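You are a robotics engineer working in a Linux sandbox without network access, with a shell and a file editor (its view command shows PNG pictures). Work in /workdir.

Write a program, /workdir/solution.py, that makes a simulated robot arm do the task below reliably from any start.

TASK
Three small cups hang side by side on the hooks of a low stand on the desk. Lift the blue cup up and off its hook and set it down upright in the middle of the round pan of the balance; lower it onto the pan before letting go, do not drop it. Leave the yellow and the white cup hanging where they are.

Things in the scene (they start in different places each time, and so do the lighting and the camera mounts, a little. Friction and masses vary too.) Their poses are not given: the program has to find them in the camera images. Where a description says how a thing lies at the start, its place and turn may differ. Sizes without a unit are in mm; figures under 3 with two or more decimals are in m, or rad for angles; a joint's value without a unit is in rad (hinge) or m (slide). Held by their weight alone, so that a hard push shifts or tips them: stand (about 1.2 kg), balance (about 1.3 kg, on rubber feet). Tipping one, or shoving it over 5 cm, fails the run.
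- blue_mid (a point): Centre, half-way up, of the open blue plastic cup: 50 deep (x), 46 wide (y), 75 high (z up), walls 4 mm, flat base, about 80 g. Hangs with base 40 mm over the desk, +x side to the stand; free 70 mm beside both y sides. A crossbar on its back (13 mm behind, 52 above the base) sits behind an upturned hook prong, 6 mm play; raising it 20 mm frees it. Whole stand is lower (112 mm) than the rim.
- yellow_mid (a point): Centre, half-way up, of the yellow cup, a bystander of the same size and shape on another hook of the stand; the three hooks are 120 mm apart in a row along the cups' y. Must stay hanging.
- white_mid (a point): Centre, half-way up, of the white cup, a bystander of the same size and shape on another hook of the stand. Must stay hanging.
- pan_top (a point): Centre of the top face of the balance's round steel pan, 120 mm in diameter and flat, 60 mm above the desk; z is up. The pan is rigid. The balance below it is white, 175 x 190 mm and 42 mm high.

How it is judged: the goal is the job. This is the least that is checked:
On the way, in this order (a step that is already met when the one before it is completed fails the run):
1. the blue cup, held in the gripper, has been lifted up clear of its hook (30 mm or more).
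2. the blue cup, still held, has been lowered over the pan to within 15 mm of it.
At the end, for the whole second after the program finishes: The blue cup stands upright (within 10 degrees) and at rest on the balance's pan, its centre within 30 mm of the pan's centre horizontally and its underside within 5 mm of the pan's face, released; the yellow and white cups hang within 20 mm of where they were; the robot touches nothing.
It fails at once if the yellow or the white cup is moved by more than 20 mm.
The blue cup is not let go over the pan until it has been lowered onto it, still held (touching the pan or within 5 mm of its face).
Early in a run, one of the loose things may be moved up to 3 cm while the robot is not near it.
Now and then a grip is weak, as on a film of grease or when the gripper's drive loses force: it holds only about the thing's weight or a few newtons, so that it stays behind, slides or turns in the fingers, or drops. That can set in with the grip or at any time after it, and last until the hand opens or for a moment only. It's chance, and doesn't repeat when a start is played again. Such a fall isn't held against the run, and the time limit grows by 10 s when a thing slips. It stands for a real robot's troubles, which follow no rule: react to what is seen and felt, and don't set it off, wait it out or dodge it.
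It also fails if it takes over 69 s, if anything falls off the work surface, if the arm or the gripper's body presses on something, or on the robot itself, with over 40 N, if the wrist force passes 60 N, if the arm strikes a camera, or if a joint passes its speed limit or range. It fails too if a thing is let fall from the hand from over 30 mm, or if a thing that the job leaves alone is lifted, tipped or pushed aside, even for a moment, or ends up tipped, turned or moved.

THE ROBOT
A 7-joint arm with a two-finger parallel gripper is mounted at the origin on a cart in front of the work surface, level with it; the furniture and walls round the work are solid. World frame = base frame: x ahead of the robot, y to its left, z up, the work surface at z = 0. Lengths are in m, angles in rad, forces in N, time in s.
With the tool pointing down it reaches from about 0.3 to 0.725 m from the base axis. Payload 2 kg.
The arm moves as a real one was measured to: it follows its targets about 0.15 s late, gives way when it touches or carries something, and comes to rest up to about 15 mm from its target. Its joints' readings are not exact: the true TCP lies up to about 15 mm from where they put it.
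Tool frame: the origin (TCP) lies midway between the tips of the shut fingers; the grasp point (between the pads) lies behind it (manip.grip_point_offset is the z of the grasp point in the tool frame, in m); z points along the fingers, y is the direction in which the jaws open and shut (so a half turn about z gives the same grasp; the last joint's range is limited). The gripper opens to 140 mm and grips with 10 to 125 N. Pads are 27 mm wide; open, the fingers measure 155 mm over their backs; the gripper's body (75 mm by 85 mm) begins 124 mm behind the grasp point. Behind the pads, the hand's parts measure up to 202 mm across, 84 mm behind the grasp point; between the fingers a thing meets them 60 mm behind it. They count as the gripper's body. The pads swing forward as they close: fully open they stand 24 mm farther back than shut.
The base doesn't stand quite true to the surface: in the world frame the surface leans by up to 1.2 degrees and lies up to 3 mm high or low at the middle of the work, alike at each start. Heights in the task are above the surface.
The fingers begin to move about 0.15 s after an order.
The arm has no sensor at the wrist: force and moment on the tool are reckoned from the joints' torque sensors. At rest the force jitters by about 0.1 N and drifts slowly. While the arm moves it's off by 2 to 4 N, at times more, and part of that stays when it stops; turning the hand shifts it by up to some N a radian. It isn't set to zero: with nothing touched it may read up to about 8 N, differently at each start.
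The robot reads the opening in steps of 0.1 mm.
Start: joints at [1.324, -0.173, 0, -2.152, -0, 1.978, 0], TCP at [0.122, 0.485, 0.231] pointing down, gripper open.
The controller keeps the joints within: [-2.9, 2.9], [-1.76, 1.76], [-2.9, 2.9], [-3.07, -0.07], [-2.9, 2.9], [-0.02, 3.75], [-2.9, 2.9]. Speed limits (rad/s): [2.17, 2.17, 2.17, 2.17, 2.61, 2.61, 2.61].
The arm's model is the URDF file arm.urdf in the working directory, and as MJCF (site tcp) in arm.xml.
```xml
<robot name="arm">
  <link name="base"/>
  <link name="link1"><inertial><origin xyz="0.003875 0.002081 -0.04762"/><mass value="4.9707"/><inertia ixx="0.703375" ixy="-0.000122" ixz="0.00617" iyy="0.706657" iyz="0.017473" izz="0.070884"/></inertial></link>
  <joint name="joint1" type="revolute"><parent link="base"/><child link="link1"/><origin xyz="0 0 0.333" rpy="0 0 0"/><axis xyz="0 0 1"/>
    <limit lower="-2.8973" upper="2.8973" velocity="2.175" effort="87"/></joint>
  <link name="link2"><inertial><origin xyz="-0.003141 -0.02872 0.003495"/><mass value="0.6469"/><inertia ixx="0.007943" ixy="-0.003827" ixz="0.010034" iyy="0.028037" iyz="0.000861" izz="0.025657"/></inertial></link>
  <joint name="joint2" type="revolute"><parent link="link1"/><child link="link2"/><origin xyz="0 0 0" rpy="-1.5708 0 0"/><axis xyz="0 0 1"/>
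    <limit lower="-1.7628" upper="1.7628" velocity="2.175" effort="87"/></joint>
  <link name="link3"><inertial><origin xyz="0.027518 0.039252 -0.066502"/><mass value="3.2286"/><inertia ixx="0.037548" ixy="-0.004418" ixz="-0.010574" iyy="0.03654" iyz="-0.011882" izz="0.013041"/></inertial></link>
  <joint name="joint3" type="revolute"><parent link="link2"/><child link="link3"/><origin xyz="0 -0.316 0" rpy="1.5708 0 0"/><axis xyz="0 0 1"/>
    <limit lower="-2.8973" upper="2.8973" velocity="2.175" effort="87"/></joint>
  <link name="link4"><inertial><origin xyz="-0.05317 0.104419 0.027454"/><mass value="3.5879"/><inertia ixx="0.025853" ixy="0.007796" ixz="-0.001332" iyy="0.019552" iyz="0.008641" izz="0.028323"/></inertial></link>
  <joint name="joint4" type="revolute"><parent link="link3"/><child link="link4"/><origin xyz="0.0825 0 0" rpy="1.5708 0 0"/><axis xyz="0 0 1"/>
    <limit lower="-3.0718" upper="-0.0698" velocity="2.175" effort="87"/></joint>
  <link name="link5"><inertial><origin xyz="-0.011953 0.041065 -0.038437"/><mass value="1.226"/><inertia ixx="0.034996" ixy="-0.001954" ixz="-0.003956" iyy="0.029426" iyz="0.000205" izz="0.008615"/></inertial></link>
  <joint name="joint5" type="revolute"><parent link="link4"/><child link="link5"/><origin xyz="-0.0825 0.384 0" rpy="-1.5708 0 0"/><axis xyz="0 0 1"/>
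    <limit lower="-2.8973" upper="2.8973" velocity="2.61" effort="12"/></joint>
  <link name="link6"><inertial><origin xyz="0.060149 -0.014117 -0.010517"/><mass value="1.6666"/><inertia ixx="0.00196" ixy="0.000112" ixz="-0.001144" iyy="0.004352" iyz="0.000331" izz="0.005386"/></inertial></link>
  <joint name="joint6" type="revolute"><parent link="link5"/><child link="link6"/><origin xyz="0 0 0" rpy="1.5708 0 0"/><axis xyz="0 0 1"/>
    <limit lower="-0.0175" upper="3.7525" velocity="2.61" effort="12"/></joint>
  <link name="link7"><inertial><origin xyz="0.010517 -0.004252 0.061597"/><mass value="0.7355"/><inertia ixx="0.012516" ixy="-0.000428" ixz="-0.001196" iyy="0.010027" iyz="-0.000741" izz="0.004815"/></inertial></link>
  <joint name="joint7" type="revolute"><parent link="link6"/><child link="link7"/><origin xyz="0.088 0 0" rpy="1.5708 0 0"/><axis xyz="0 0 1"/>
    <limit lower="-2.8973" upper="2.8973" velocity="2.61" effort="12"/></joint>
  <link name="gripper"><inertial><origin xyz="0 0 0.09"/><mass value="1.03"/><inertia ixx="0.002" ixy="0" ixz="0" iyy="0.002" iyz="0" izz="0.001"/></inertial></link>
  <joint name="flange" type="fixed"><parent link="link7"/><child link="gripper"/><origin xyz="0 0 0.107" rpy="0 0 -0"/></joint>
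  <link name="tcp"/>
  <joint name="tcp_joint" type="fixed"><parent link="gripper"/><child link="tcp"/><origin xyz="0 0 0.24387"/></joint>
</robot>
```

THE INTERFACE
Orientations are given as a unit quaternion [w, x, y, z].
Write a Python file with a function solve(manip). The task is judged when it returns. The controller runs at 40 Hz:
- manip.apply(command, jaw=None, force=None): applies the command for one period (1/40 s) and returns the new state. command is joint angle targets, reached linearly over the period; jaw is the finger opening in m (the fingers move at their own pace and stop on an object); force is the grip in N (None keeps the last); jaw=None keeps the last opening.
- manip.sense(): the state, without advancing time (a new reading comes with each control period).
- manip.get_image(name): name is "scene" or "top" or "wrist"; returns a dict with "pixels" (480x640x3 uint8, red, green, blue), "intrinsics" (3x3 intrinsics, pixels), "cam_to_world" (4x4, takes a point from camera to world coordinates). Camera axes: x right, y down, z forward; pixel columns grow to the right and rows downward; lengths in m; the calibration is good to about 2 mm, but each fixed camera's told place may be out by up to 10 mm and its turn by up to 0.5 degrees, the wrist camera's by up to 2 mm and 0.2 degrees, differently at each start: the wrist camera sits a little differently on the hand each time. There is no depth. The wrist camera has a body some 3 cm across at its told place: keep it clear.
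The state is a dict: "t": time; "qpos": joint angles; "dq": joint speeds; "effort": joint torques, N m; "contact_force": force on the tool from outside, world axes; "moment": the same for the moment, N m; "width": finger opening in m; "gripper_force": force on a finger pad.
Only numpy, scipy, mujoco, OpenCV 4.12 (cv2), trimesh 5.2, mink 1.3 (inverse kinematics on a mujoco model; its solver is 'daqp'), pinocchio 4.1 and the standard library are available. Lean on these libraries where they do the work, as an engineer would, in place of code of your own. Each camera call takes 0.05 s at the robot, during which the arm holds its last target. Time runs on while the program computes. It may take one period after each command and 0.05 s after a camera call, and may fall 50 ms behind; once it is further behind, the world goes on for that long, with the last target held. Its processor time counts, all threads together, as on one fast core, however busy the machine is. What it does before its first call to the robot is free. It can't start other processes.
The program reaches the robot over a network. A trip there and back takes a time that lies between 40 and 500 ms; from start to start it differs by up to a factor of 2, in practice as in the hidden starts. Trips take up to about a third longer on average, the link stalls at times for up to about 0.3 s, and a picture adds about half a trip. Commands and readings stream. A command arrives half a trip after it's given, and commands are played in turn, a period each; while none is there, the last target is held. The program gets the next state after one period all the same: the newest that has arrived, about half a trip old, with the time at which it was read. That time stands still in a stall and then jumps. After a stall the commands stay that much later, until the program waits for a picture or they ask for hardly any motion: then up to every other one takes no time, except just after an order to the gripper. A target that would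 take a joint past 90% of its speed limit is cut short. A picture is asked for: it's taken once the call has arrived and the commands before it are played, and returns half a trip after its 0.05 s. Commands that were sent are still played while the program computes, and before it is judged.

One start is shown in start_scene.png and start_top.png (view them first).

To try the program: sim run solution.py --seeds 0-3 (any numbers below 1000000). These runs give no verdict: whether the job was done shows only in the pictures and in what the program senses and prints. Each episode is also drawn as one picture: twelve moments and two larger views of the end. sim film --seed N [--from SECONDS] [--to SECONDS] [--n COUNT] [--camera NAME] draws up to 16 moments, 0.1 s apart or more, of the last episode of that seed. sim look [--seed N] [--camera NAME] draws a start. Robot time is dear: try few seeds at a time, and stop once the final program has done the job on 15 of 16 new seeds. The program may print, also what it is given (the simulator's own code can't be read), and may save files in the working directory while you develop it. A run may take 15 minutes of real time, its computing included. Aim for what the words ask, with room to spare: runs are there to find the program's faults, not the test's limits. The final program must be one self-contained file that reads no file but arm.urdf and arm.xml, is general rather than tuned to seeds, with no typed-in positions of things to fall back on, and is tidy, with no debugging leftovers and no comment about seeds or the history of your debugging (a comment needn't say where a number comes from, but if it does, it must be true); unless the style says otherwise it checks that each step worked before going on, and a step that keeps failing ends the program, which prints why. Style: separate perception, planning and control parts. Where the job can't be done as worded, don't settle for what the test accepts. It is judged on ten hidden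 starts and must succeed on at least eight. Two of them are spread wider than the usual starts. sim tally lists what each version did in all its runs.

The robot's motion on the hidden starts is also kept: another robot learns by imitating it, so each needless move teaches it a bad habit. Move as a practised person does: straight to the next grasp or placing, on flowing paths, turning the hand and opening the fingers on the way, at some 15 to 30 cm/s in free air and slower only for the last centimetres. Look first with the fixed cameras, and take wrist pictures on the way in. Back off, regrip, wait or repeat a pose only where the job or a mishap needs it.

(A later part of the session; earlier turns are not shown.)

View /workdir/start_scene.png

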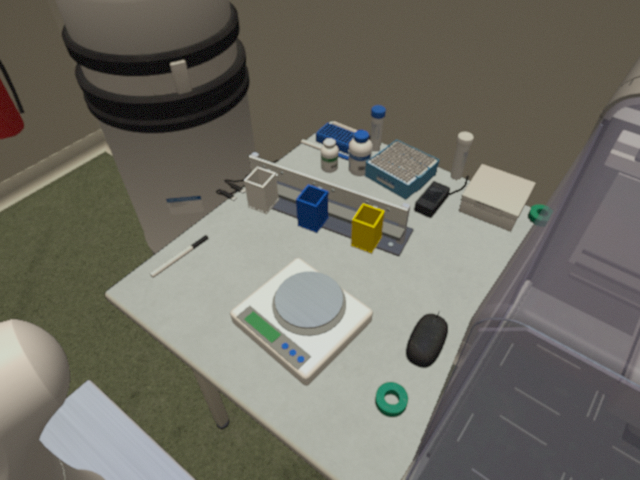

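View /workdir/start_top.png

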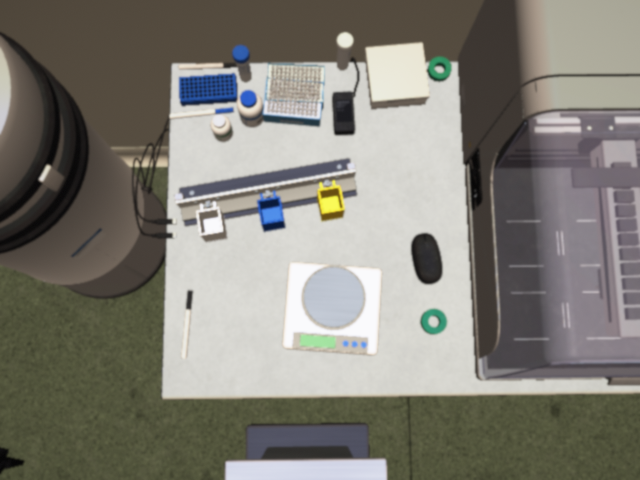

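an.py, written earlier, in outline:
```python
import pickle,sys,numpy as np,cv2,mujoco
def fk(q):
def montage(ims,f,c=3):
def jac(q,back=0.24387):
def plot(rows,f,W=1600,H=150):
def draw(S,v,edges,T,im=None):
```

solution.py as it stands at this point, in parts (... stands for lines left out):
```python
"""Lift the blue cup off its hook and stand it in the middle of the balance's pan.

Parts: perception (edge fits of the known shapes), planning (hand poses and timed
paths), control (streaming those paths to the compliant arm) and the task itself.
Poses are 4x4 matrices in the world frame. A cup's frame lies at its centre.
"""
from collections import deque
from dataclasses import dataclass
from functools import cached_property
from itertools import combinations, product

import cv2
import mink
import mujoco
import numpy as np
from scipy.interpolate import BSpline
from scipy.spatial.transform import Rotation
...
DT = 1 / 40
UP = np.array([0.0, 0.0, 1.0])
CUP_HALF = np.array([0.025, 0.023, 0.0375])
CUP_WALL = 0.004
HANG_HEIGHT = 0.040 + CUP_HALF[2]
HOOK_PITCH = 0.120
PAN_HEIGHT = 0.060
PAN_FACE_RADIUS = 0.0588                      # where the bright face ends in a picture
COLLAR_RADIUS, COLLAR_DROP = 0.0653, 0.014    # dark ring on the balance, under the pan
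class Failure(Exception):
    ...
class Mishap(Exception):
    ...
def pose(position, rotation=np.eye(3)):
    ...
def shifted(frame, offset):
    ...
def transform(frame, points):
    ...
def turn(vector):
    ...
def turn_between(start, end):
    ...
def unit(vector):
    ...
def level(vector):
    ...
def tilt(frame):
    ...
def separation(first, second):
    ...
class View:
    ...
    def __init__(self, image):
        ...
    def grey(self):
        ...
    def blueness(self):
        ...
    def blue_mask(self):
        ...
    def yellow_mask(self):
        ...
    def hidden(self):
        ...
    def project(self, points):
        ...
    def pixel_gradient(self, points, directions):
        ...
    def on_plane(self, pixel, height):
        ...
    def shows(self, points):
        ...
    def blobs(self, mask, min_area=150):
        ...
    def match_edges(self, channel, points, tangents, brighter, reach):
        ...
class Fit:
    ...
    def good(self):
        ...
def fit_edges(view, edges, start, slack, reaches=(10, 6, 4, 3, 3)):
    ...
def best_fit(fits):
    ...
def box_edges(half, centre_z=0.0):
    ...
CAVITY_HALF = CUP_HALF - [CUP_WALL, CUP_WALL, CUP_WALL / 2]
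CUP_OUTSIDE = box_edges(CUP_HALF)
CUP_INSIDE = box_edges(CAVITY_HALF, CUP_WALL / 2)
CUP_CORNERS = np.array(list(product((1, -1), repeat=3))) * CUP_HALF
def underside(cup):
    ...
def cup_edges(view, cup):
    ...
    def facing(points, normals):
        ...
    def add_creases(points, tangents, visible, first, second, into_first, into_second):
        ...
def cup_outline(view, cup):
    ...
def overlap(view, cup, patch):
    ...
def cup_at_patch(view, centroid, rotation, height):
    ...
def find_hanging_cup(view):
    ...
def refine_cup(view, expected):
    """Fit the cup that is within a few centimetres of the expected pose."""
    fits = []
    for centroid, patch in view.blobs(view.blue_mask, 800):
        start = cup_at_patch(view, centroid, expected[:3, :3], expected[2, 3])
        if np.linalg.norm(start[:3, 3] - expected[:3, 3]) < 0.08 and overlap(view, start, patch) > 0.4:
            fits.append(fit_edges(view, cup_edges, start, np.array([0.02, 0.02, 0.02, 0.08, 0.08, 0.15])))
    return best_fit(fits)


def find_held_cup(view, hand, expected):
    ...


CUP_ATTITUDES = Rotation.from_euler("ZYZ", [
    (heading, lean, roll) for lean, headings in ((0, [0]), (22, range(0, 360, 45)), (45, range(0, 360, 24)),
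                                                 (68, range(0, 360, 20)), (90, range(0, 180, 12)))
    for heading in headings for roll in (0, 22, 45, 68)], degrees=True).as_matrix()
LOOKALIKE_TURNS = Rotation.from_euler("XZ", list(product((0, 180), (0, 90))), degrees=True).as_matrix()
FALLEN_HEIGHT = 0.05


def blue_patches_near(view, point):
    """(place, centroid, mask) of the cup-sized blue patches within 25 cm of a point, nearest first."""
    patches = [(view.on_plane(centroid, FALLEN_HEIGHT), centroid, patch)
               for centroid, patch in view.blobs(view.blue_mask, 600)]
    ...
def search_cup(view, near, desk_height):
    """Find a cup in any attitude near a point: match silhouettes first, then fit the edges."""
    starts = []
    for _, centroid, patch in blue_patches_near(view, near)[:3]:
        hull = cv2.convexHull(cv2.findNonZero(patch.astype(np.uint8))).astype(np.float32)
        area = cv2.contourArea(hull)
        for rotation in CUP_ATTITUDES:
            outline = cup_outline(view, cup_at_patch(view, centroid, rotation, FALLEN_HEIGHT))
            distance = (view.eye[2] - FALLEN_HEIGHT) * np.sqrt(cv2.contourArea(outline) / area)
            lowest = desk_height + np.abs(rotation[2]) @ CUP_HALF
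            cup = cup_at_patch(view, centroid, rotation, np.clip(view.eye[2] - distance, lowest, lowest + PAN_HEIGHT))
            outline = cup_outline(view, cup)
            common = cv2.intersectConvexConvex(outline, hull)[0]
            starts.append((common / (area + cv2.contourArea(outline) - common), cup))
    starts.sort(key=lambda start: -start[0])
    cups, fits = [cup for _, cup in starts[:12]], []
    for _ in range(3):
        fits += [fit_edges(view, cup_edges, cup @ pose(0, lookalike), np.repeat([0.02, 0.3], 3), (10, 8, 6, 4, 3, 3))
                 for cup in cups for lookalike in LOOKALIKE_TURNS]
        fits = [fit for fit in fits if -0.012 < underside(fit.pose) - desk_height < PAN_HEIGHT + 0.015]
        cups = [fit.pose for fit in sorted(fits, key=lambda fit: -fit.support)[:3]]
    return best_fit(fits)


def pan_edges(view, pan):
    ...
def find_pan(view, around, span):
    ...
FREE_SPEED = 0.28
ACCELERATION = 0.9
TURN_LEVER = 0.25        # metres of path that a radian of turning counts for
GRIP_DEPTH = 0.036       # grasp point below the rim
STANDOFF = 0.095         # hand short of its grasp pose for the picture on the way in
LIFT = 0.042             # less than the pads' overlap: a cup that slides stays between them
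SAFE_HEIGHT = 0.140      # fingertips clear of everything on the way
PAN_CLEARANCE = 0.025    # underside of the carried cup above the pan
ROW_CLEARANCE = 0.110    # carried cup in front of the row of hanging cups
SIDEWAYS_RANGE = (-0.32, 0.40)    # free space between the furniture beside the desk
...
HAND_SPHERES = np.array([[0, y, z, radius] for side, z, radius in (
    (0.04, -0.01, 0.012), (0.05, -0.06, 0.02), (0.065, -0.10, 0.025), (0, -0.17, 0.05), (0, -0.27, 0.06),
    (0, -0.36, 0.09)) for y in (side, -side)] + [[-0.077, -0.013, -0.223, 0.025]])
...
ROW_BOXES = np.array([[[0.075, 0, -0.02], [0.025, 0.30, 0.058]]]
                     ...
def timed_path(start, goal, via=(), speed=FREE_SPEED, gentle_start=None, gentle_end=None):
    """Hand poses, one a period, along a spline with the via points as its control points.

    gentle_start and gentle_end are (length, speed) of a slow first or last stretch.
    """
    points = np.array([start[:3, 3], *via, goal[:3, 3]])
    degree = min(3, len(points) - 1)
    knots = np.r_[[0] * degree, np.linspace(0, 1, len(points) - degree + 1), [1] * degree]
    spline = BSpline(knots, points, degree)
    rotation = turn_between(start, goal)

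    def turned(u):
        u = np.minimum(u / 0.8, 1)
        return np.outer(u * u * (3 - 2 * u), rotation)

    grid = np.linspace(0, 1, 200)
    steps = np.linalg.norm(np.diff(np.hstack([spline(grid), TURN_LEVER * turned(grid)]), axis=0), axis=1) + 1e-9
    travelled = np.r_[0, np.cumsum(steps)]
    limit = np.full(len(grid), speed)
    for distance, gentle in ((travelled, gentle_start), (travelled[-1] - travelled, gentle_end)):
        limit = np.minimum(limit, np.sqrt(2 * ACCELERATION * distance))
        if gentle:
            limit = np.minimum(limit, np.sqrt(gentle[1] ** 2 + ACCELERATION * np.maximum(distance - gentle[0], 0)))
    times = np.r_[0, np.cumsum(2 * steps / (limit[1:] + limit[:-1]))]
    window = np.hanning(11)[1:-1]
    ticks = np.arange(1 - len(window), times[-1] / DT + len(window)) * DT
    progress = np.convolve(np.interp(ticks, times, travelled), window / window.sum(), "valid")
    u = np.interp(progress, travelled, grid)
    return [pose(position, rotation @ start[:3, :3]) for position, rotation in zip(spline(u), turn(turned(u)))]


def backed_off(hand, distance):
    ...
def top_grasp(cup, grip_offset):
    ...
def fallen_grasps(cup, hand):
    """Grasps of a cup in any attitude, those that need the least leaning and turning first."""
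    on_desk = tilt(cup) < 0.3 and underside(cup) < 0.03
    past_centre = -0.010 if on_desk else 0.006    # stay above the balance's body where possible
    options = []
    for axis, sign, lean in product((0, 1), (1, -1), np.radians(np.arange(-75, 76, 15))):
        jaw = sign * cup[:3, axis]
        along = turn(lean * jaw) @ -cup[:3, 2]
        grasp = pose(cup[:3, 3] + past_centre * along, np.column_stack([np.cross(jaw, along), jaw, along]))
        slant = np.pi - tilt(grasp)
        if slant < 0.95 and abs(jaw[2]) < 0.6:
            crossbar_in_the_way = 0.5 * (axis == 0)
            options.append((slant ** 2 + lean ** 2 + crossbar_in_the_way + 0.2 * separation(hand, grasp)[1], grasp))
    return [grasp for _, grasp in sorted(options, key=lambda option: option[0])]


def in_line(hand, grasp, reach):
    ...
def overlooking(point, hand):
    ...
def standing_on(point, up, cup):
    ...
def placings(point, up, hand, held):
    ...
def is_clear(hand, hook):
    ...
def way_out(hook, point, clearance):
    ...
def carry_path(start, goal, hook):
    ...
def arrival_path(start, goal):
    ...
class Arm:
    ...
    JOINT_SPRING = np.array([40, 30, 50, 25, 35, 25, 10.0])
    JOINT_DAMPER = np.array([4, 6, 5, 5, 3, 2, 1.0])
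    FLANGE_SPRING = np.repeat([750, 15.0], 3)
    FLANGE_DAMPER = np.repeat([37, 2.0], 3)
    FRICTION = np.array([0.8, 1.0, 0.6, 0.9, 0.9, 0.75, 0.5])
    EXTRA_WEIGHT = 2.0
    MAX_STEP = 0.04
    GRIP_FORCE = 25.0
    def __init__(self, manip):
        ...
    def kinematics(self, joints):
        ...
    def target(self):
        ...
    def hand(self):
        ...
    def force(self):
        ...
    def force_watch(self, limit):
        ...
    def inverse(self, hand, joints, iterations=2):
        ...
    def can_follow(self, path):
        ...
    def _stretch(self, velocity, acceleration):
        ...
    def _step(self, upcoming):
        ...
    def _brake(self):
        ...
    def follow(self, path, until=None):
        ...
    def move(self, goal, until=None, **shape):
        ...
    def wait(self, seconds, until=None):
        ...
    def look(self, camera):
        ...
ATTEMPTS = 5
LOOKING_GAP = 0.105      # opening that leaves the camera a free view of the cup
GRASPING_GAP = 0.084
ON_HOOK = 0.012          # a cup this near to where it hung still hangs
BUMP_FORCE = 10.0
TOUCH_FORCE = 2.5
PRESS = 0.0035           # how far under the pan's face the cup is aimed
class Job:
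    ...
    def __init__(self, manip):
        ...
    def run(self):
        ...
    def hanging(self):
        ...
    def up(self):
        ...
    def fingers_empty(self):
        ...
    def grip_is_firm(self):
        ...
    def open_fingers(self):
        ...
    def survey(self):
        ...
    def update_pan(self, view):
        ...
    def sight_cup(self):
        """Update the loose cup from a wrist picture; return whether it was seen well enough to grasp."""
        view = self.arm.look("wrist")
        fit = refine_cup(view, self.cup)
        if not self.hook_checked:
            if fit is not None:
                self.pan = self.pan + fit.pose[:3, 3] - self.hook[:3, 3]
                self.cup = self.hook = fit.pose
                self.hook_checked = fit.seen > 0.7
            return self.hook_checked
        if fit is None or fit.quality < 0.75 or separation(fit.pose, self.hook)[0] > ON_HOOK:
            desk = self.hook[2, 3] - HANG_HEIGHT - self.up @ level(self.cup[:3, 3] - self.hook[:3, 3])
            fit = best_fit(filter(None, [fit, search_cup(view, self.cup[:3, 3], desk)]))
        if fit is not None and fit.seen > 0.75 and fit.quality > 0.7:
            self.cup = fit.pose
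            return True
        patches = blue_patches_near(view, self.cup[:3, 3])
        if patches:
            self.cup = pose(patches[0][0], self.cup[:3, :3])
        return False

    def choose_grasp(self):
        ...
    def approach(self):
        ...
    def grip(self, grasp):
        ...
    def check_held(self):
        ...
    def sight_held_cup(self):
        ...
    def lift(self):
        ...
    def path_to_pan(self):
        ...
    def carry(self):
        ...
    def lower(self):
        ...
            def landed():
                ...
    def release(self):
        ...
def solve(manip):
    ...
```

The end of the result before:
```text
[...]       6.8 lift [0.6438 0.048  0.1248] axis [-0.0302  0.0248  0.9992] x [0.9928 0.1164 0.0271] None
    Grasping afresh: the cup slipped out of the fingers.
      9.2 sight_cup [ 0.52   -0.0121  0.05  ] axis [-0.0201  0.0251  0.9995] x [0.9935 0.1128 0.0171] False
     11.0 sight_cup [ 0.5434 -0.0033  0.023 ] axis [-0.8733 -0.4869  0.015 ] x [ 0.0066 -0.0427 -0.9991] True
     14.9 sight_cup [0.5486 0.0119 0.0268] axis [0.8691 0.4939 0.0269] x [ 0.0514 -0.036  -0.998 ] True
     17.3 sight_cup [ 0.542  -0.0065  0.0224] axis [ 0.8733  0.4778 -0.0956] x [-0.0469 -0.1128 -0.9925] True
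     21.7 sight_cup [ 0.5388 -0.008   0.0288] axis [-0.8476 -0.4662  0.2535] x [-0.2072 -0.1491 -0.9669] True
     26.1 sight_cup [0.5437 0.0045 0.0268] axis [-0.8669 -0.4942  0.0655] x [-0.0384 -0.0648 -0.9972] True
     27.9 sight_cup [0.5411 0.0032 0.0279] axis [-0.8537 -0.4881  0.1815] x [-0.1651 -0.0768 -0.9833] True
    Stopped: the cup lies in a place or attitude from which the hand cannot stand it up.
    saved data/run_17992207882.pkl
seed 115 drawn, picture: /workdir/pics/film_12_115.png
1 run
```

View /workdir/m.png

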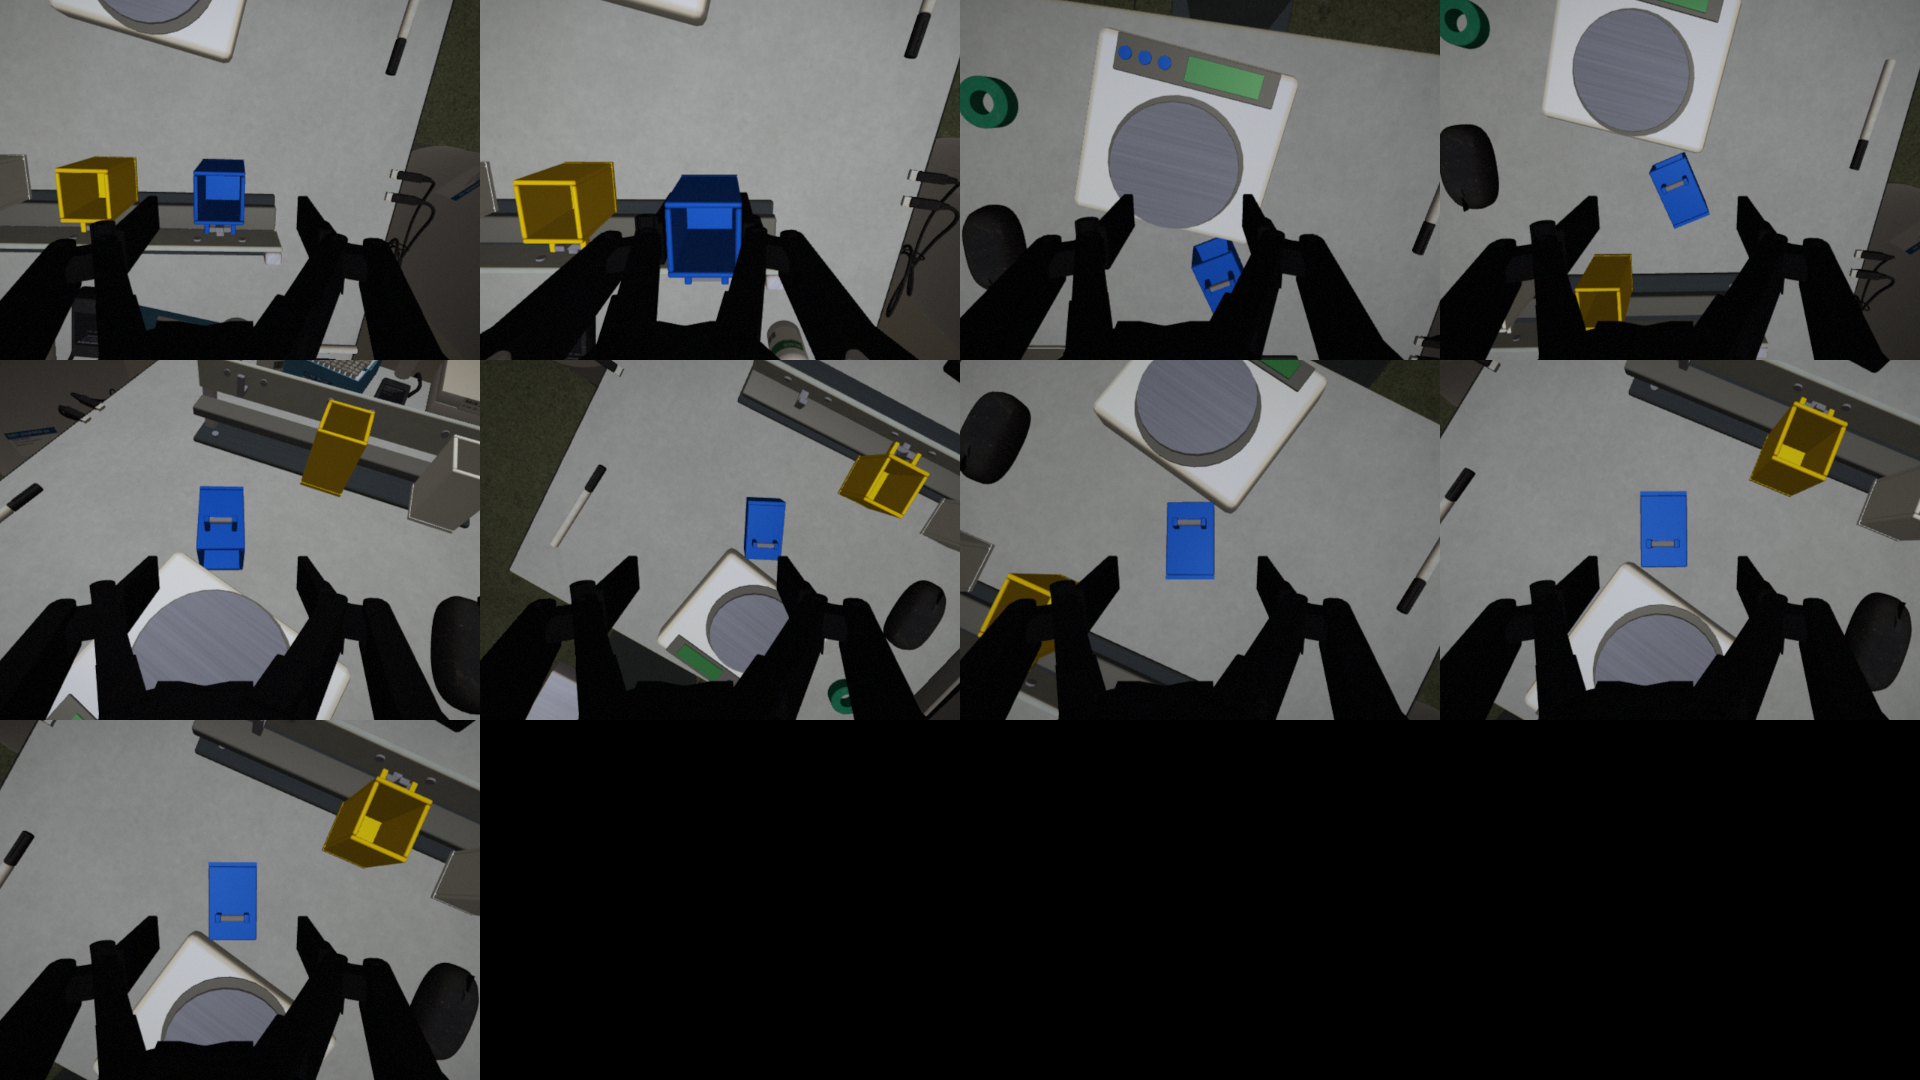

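```bash
cd /workdir; python - <<'E'
p='parts/1_perc.py'; s=open(p).read()
s=s.replace('''FALLEN_HEIGHT = 0.05
''','''FALLEN_HEIGHT = 0.05
# The cup as boxes (centre, half size): four walls, base, two brackets and, last, the steel crossbar.
CUP_BOXES = 1e-3 * np.array(
    [[[side * 23, 0, 0], [2, 23, 37.5]] for side in (1, -1)] + [[[0, side * 21, 0], [25, 2, 37.5]] for side in (1, -1)]
    + [[[0, 0, -35.5], [25, 23, 2]]] + [[[33, side * 13, 14.5], [8, 2, 5]] for side in (1, -1)]
    + [[[38, 0, 14.5], [3, 11, 3]]])


def likeness(view, cup, pixels):
    """Correlation of the picture's blueness at some pixels with the cup's, lit from above."""
    rays = np.column_stack([pixels, np.ones(len(pixels))]) @ np.linalg.inv(view.matrix[:, :3]).T @ cup[:3, :3]
    centres = CUP_BOXES[:, None, 0] - transform(np.linalg.inv(cup), view.eye)
    middle, extent = centres / rays, CUP_BOXES[:, None, 1] / np.abs(rays)
    entries, exits = middle - extent, (middle + extent).min(axis=2)
    depth = np.where(entries.max(axis=2) < exits, entries.max(axis=2), np.inf)
    index, box = np.arange(len(rays)), depth.argmin(axis=0)
    axis = entries[box, index].argmax(axis=1)
    upward = -np.sign(rays[index, axis]) * cup[2, axis]
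    blue = np.isfinite(depth[box, index]) & (box < len(CUP_BOXES) - 1)
    if not blue.any():
        return 0.0
    return np.corrcoef(blue * (0.4 + 0.6 * upward.clip(0)), view.blueness[pixels[:, 1], pixels[:, 0]])[0, 1]
''')
s=s.replace('''    return best_fit(fits)


def pan_edges''','''    leaders = sorted((fit for fit in fits if fit.good), key=lambda fit: -fit.support)
    return most_alike(view, leaders[:16]) if leaders else None


def most_alike(view, fits):
    """Edges hardly tell the cup's ends and sides apart: choose by shading and crossbar."""
    u, v, width, height = cv2.boundingRect(np.vstack([cup_outline(view, fit.pose) for fit in fits]))
    area = np.zeros_like(view.hidden)
    area[max(v - 16, 0):v + height + 16:3, max(u - 16, 0):u + width + 16:3] = 1
    pixels = np.argwhere(area > view.hidden)[:, ::-1]
    options = [replace(fit, pose=fit.pose @ pose(0, half_turn)) for fit in fits for half_turn in HALF_TURNS]
    return max(options, key=lambda fit: likeness(view, fit.pose, pixels))


def pan_edges''')
s=s.replace("FALLEN_HEIGHT = 0.05","HALF_TURNS = [np.diag(signs) for signs in ((1, 1, 1), (1, -1, -1), (-1, 1, -1), (-1, -1, 1))]\nFALLEN_HEIGHT = 0.05")
open(p,'w').write(s)
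p='parts/0_head.py'; s=open(p).read().replace("import dataclass","import dataclass, replace"); open(p,'w').write(s)
p='parts/4_task.py'; s=open(p).read()
s=s.replace("fit = best_fit(filter(None, [fit, search_cup(view, self.cup[:3, 3], desk)]))","fit = search_cup(view, self.cup[:3, 3], desk) or fit")
open(p,'w').write(s)
E
cat parts/*.py > solution.py; cat > t4.py <<'E'
from an import *
import solution as S, glob, time
lk=S.likeness; L=[]
S.likeness=lambda v,c,p:(L.append((lk(v,c,p),c)),L[-1][0])[1]
out=[]
for f,near,rng in (('data/run_17992207882.pkl',[.54,0,0],range(3,10)),('data/run_17992206967.pkl',[.56,.19,0],[4,5]),('data/run_17992206843.pkl',[.54,0,0],[4])):
    log,imgs=pickle.load(open(f,'rb'))
    for i in rng:
        v=S.View(imgs[i][1]); L.clear(); t=time.time(); r=S.search_cup(v,np.array(near),0.003); t=time.time()-t
        if r is None: print(None); continue
        c=r.pose
        print(round(t,2),c[:3,3],c[:3,2],c[:3,0],round(r.quality,2),round(r.seen,2),r.support,'best %.3f flipped %.3f'%(max(l[0] for l in L),max(l[0] for l in L if l[1][:3,2]@c[:3,2]<.5)))
        out.append(crop(draw(S,v,S.cup_edges,c),v,c[:3,3],200))
montage(out,'m.png',5)
log,imgs=pickle.load(open('data/run_17992207882.pkl','rb'))
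F=np.array([l[2]['contact_force'] for l in log]); plot([('F',list(F.T)),('q',list(np.array([l[2]['qpos'] for l in log]).T[3:])),('p',list(np.array([fk(l[2]['qpos'])[:3,3] for l in log]).T))],'p.png',H=250)
E
python t4.py
```

View /workdir/m.png

View /workdir/p.png

```text
0.33 [ 0.5238 -0.013   0.0415] [ 0.5261 -0.0023 -0.8504] [0.712  0.5481 0.4389] 0.75 0.62 26 best 0.836 flipped 0.808
0.46 [ 0.5432 -0.0033  0.0234] [-0.8735 -0.4868  0.0114] [-0.0102  0.0417  0.9991] 1.0 1.0 112 best 0.979 flipped 0.948
0.45 [0.5474 0.0125 0.0279] [-0.8624 -0.5061 -0.0134] [-0.0081 -0.0126  0.9999] 0.85 1.0 90 best 0.969 flipped 0.880
0.39 [ 0.542  -0.0064  0.023 ] [-0.8733 -0.4773  0.0972] [0.0477 0.1148 0.9922] 1.0 0.98 110 best 0.954 flipped 0.947
0.42 [ 0.5429 -0.0056  0.028 ] [-0.8717 -0.4898  0.0113] [-0.0059  0.0336  0.9994] 1.0 1.0 98 best 0.973 flipped 0.955
0.41 [0.5457 0.0057 0.0261] [-0.8675 -0.4942 -0.0575] [-0.0687  0.0044  0.9976] 1.0 1.0 98 best 0.985 flipped 0.957
0.42 [0.5434 0.0064 0.0267] [-0.8669 -0.4984 -0.0102] [ 0.0348 -0.0809  0.9961] 1.0 1.0 98 best 0.976 flipped 0.962
0.47 [0.5652 0.1982 0.0387] [-0.0181  0.0105  0.9998] [0.9894 0.1441 0.0164] 0.98 0.98 159 best 0.965 flipped 0.799
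0.43 [0.5653 0.1963 0.0423] [-0.0263  0.0193  0.9995] [0.9907 0.1337 0.0234] 0.93 1.0 151 best 0.967 flipped 0.842
None
```

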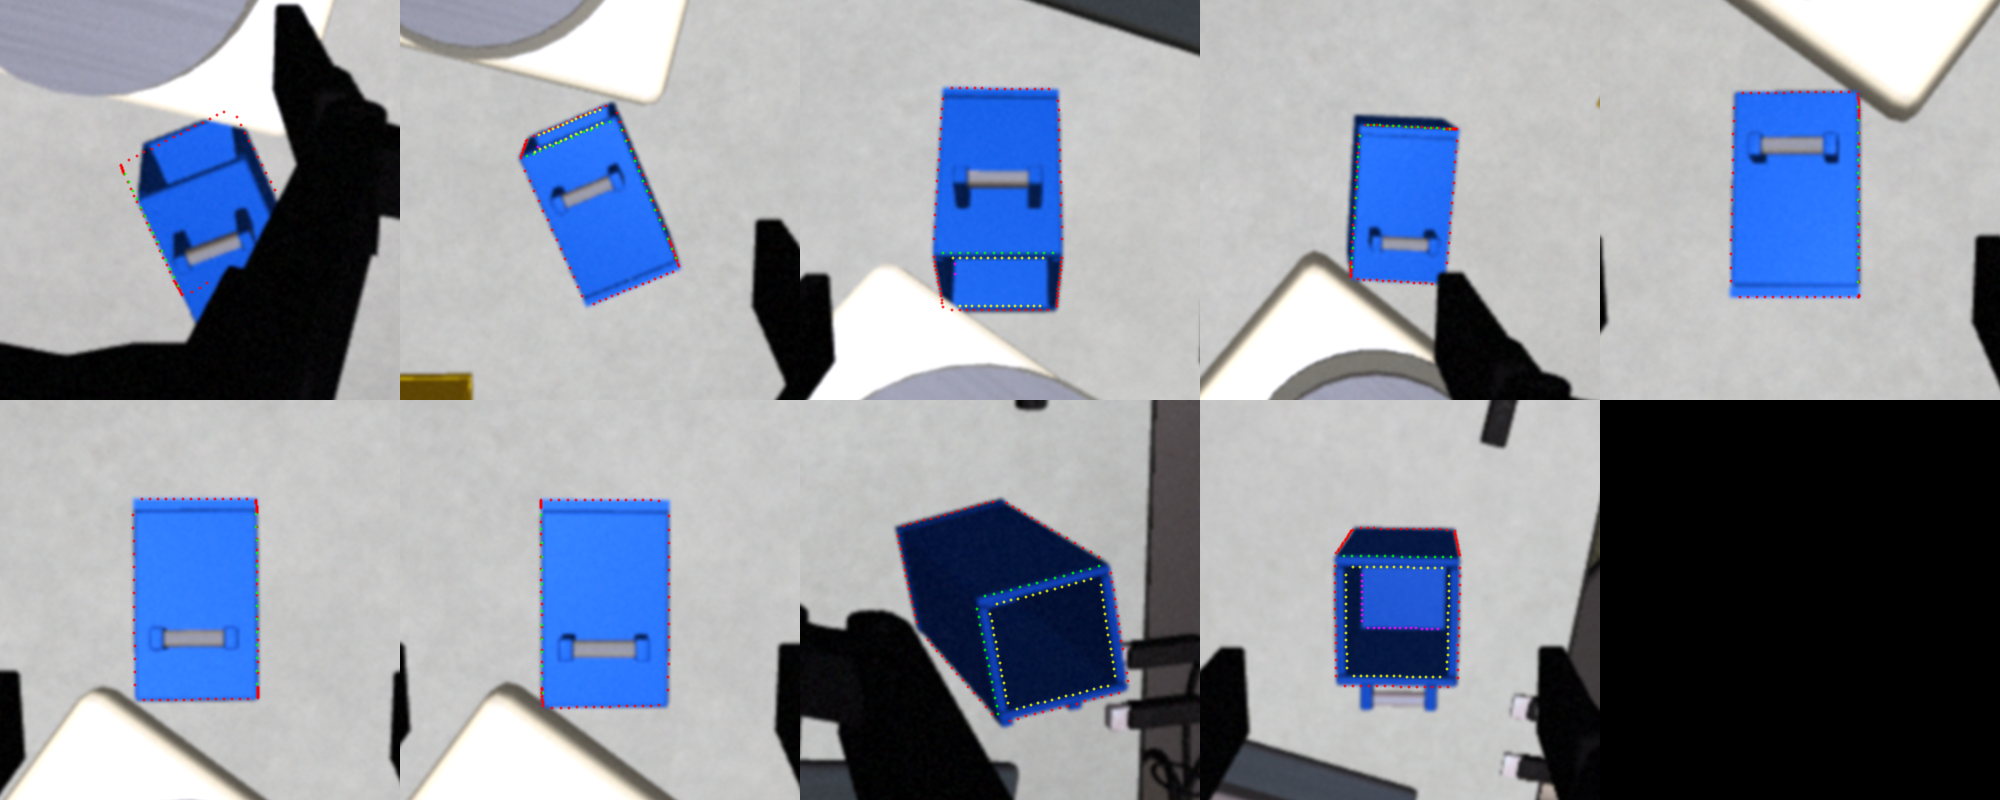

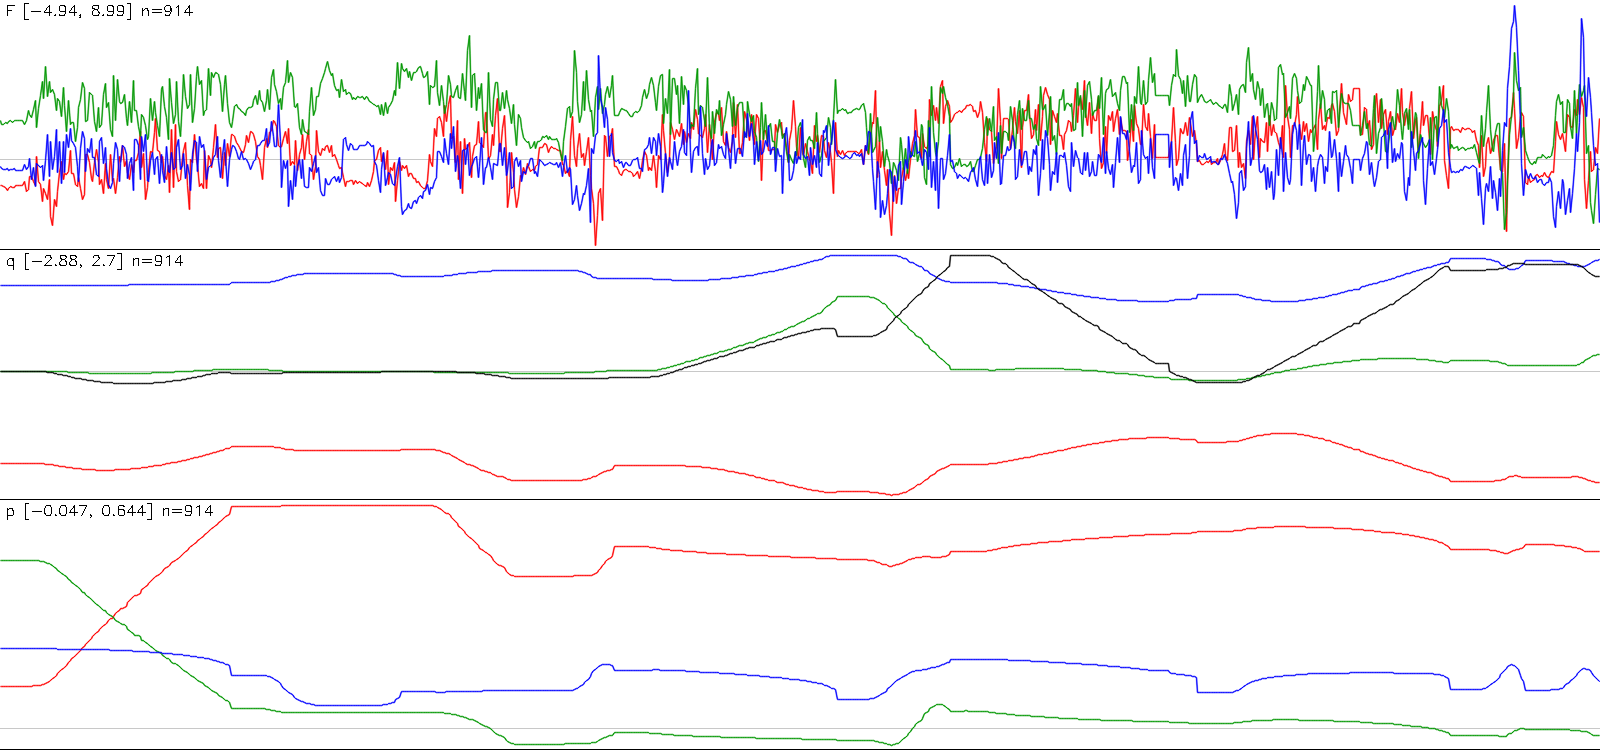

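```bash
cd /workdir; python - <<'E'
p='parts/2_plan.py'; s=open(p).read()
a=s.index("    steps = np.linalg.norm(np.diff"); b=s.index("    times = np.r_")
s=s[:a]+'''    moves = np.diff(np.hstack([spline(grid), TURN_LEVER * turned(grid)]), axis=0)
    steps = np.linalg.norm(moves, axis=1) + 1e-9
    travelled = np.r_[0, np.cumsum(steps)]
    curvature = np.linalg.norm(np.diff(moves / steps[:, None], axis=0), axis=1) / steps[1:]
    limit = np.r_[0, np.minimum(speed, np.sqrt(ACCELERATION / (curvature + 1e-9))), 0]
    for distance, gentle in ((travelled, gentle_start), (travelled[-1] - travelled, gentle_end)):
        if gentle:
            limit = np.minimum(limit, np.sqrt(gentle[1] ** 2 + ACCELERATION * np.maximum(distance - gentle[0], 0)))
    limit = np.sqrt(np.min(limit ** 2 + 2 * ACCELERATION * np.abs(travelled[:, None] - travelled), axis=1))
'''+s[b:]
s=s.replace('''            options.append((slant ** 2 + lean ** 2 + crossbar_in_the_way + 0.2 * separation(hand, grasp)[1], grasp))''','''            turning = separation(hand, grasp)[1]
            options.append((slant ** 2 + lean ** 2 + crossbar_in_the_way + 0.3 * turning + min(turning, 0.25), grasp))''')
open(p,'w').write(s)
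E
cat parts/*.py > solution.py; cat > t5.py <<'E'
from an import *
import solution as S,time,collections
from scipy.spatial.transform import Rotation as Ro
class M:
    grip_point_offset=-.0188
    def __init__(s): s.st=dict(qpos=np.array([1.324, -0.173, 0, -2.152, -0, 1.978, 0]),contact_force=np.zeros(3)); s.L=[]
    def sense(s): return s.st
    def apply(s,c,jaw,force): s.L.append(c); return s.st
rng=np.random.default_rng(0); cnt=collections.Counter()
for it in range(60):
    m_=M(); j=S.Job(m_); a=j.arm
    j.hook=S.pose([rng.uniform(.56,.68),rng.uniform(-.18,.18),.083],S.turn(S.UP*rng.uniform(-.4,.4)))
    while True:
        j.pan=np.array([rng.uniform(.42,.54),rng.uniform(-.12,.1),.065]); l=S.transform(np.linalg.inv(j.hook),j.pan)
        if l[0]<-.115: break
        j.hook[0,3]+=.003
    while True:
        p=S.transform(j.hook,np.array([rng.uniform(-.16,-.05),l[1]*rng.uniform(0,1)+rng.normal()*.04,0])); dd=np.linalg.norm((p-j.pan)[:2])
        if dd>.12 or dd<.04: break
    p[2]=.029 if dd>.12 else .09
    yaw=rng.uniform(-np.pi,np.pi); j.cup=S.pose(p,Ro.from_euler('ZYZ',[yaw,np.pi/2,rng.integers(4)*np.pi/2]).as_matrix())
    a.follow(S.arrival_path(a.target,S.pose(S.level(p)+.17*S.UP,j.hook[:3,:3]*[1,-1,-1])))
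    t=time.time(); h0=a.target; g=j.choose_grasp(); t1=time.time()-t
    if g is None: cnt['nograsp']+=1; print('nograsp',p,S.transform(np.linalg.inv(j.hook),p),round(np.degrees(yaw))); continue
    n0=len(m_.L)
    a.follow(S.arrival_path(a.target,S.backed_off(g,.095))); a.move(g); j.held=np.linalg.inv(g)@j.cup
    a.move(S.shifted(g,S.UP*(.095-S.underside(j.cup))))
    try:
        t=time.time(); path=j.path_to_pan(); t2=time.time()-t; h1=a.target; a.follow(path)
        ok=a.can_follow(S.timed_path(a.target,S.shifted(a.target,-.03*S.UP))) and a.can_follow(S.timed_path(a.target,S.backed_off(S.shifted(a.target,-.03*S.UP),.085)))
        cnt['ok' if ok else 'noretreat']+=1; L=np.array(m_.L[n0:])
        print('ok',ok,round(np.degrees(yaw)),'slant %d %d turn %d %d'%tuple(np.degrees([np.pi-S.tilt(g),np.pi-S.tilt(a.target),S.separation(h0,g)[1],S.separation(h1,a.target)[1]])),'cpu %.2f %.2f'%(t1,t2),'T',len(L)/40,'v %.2f'%(abs(np.diff(L,axis=0)).max()*40),'lowest %.3f'%min(S.underside(h@j.held) for h in path),a.joints.round(1))
    except S.Failure as e: cnt['noplace']+=1; print('noplace',round(np.degrees(yaw)),np.degrees(np.pi-S.tilt(g)),j.pan)
print(cnt)
E
python t5.py
```

```text
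noplace 16 15.000000000000059 [0.422  0.0589 0.065 ]
noplace -135 14.999999999999982 [0.424  0.0405 0.065 ]
ok True -94 slant 45 44 turn 106 96 cpu 0.01 0.01 T 6.525 v 1.60 lowest 0.081 [ 0.5 -0.1  0.2 -2.5 -1.   2.1  2.3]
ok True 159 slant 30 59 turn 30 125 cpu 0.01 0.03 T 5.9 v 1.60 lowest 0.078 [-0.3 -0.1 -0.2 -2.7  1.4  2.1  0.6]
noplace 76 29.999999999999993 [0.471  0.0164 0.065 ]
ok False -99 slant 29 60 turn 120 104 cpu 0.01 0.01 T 6.85 v 1.60 lowest 0.080 [ 0.5  1.1 -0.5 -0.9  0.1  0.9  2.8]
ok True -34 slant 29 59 turn 47 114 cpu 0.01 0.03 T 5.875 v 1.60 lowest 0.078 [ 0.5  0.6 -0.  -1.7 -0.6  1.4  2.6]
noplace -4 14.999999999999957 [0.4352 0.0703 0.065 ]
nograsp [0.6009 0.0181 0.029 ] [-0.0631 -0.0918 -0.054 ] 178
ok False -148 slant 30 59 turn 34 89 cpu 0.01 0.01 T 5.3 v 1.60 lowest 0.084 [ 0.3  0.8  0.  -1.2 -0.3  1.1 -0.3]
noplace -155 44.99999999999997 [0.5127 0.0952 0.065 ]
ok True -5 slant 14 74 turn 18 125 cpu 0.01 0.03 T 5.6 v 1.51 lowest 0.078 [ 0.5  0.7 -0.  -1.6 -0.8  1.3  2.6]
ok False -146 slant 30 59 turn 60 89 cpu 0.01 0.01 T 5.65 v 1.60 lowest 0.084 [ 0.3  0.8  0.  -1.2 -0.3  1.1 -0.3]
nograsp [ 0.4735 -0.05    0.029 ] [-0.0958 -0.047  -0.054 ] 25
noplace -22 15.000000000000009 [ 0.5396 -0.0429  0.065 ]
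ok False -149 slant 30 59 turn 50 96 cpu 0.01 0.02 T 5.625 v 1.60 lowest 0.081 [ 0.   1.  -0.  -1.   0.2  0.9  0.2]
ok True 138 slant 45 44 turn 155 125 cpu 0.02 0.02 T 7.9 v 1.60 lowest 0.077 [-0.2 -0.2 -0.2 -2.7  1.3  2.5 -2.1]
ok True -153 slant 45 45 turn 157 125 cpu 0.02 0.04 T 8.55 v 1.47 lowest 0.077 [ 0.3 -0.3  0.3 -2.8 -1.   2.3  2.2]
noplace -8 14.999999999999982 [0.4382 0.0098 0.065 ]
ok True 52 slant 29 59 turn 56 152 cpu 0.01 0.04 T 7.475 v 1.35 lowest 0.077 [ 0.5  0.2  0.1 -2.3 -0.9  1.7  2.6]
nograsp [ 0.4899 -0.1554  0.029 ] [-0.1555 -0.0236 -0.054 ] -121
ok True 177 slant 14 74 turn 15 152 cpu 0.01 0.04 T 6.075 v 1.35 lowest 0.077 [-0.5  0.1 -0.  -2.8  1.9  1.9  0.3]
noplace 70 14.999999999999982 [0.4472 0.0511 0.065 ]
ok False 123 slant 45 44 turn 129 125 cpu 0.02 0.03 T 8.05 v 1.60 lowest 0.077 [ 0.  -0.5 -0.3 -2.9  1.4  2.8 -2.1]
noplace 27 14.999999999999932 [0.4387 0.0366 0.065 ]
ok True -102 slant 29 59 turn 90 104 cpu 0.01 0.02 T 6.35 v 1.55 lowest 0.079 [ 0.5  0.   0.1 -2.6 -1.5  2.1  2.5]
ok True 10 slant 30 59 turn 38 138 cpu 0.01 0.03 T 6.3 v 1.60 lowest 0.077 [-0.3  0.6  0.  -1.7  0.5  1.3 -2.7]
noplace 37 14.999999999999957 [0.4665 0.0173 0.065 ]
ok True -129 slant 45 44 turn 139 114 cpu 0.02 0.03 T 7.425 v 1.60 lowest 0.078 [ 0.4 -0.2  0.3 -2.7 -1.   2.2  2.2]
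ok True -110 slant 29 59 turn 117 104 cpu 0.01 0.02 T 6.8 v 1.60 lowest 0.079 [ 0.5 -0.1  0.2 -2.7 -1.3  2.   2.5]
noplace 83 15.000000000000009 [0.481  0.0108 0.065 ]
ok True -83 slant 29 59 turn 82 89 cpu 0.01 0.01 T 6.65 v 1.41 lowest 0.083 [ 0.4  0.2  0.  -2.4 -1.   1.8  2.6]
ok True -172 slant 14 74 turn 15 104 cpu 0.01 0.02 T 5.2 v 1.60 lowest 0.080 [ 0.4  0.9 -0.  -1.4 -0.8  1.2 -0.6]
ok True -114 slant 14 74 turn 73 89 cpu 0.01 0.01 T 5.8 v 1.60 lowest 0.084 [ 0.4  0.7  0.  -1.7 -0.7  1.3 -0.5]
noplace -25 15.000000000000009 [0.4712 0.0172 0.065 ]
noplace -100 29.999999999999993 [0.4528 0.0864 0.065 ]
ok True -153 slant 44 44 turn 144 125 cpu 0.02 0.03 T 7.65 v 1.60 lowest 0.077 [ 0.1 -0.1  0.2 -2.6 -1.2  2.4  2.2]
noplace -43 15.000000000000009 [0.4286 0.0519 0.065 ]
ok False 141 slant 14 75 turn 38 104 cpu 0.01 0.02 T 5.55 v 1.60 lowest 0.080 [ 0.   1.2  0.  -0.8 -0.5  0.7 -0.4]
ok False -37 slant 29 59 turn 45 125 cpu 0.01 0.03 T 6.725 v 1.55 lowest 0.078 [ 0.4  0.8 -0.  -1.2 -0.4  1.1  2.8]
noplace -41 15.000000000000059 [0.444  0.0035 0.065 ]
ok False 176 slant 29 59 turn 32 96 cpu 0.01 0.03 T 5.35 v 1.60 lowest 0.081 [ 0.2  0.9 -0.  -1.1 -0.4  1.  -0.4]
ok True 175 slant 15 74 turn 23 152 cpu 0.01 0.03 T 6.875 v 1.49 lowest 0.077 [ 0.6  0.1  0.1 -2.8 -1.5  1.8 -0.3]
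ok True 124 slant 29 59 turn 136 89 cpu 0.02 0.01 T 6.825 v 1.60 lowest 0.084 [-0.3  0.6 -0.1 -1.7  0.6  1.4 -2.7]
ok True 33 slant 29 59 turn 31 138 cpu 0.01 0.03 T 6.125 v 1.58 lowest 0.077 [ 0.4  0.2  0.  -2.3 -0.9  1.8  2.6]
nograsp [ 0.6029 -0.0971  0.029 ] [-0.0526  0.0648 -0.054 ] 57
nograsp [ 0.5773 -0.1174  0.029 ] [-0.0505 -0.0852 -0.054 ] -110
nograsp [ 0.5697 -0.0786  0.029 ] [-0.0882  0.0661 -0.054 ] 177
ok True 115 slant 30 59 turn 125 89 cpu 0.01 0.01 T 6.575 v 1.38 lowest 0.084 [-0.3  0.5 -0.1 -1.8  0.7  1.4 -2.6]
ok True 60 slant 45 44 turn 85 138 cpu 0.01 0.04 T 7.025 v 1.49 lowest 0.077 [ 0.1 -0.2  0.1 -2.6 -1.2  2.3  2.2]
nograsp [0.5501 0.0302 0.029 ] [-0.0718  0.1175 -0.054 ] -92
noplace 28 15.000000000000009 [0.4653 0.0369 0.065 ]
ok False -16 slant 30 59 turn 44 138 cpu 0.01 0.03 T 6.975 v 1.60 lowest 0.077 [ 0.4  0.9 -0.  -1.1 -0.4  1.   2.7]
ok False -175 slant 14 74 turn 31 96 cpu 0.01 0.02 T 5.275 v 1.60 lowest 0.081 [ 0.3  0.9  0.  -1.3 -0.6  1.  -0.4]
noplace -136 15.000000000000009 [0.4327 0.0682 0.065 ]
ok True 128 slant 44 44 turn 124 179 cpu 0.02 0.05 T 8.5 v 1.60 lowest 0.078 [ 0.  -0.3  0.  -2.8 -1.4  2.5  2.1]
noplace -56 14.999999999999982 [ 0.453  -0.1038  0.065 ]
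ok False 118 slant 45 44 turn 108 165 cpu 0.01 0.05 T 7.9 v 1.60 lowest 0.077 [ 0.2 -0.5  0.1 -3.  -1.3  2.5  2.1]
ok True 23 slant 14 74 turn 23 138 cpu 0.01 0.03 T 6.625 v 1.60 lowest 0.077 [ 0.5  0.5 -0.  -2.1 -1.   1.5  2.7]
ok True 41 slant 29 59 turn 54 138 cpu 0.01 0.02 T 7.1 v 1.34 lowest 0.077 [ 0.4  0.1  0.  -2.5 -1.1  1.9  2.6]
Counter({'ok': 24, 'noplace': 18, 'noretreat': 11, 'nograsp': 7})
```

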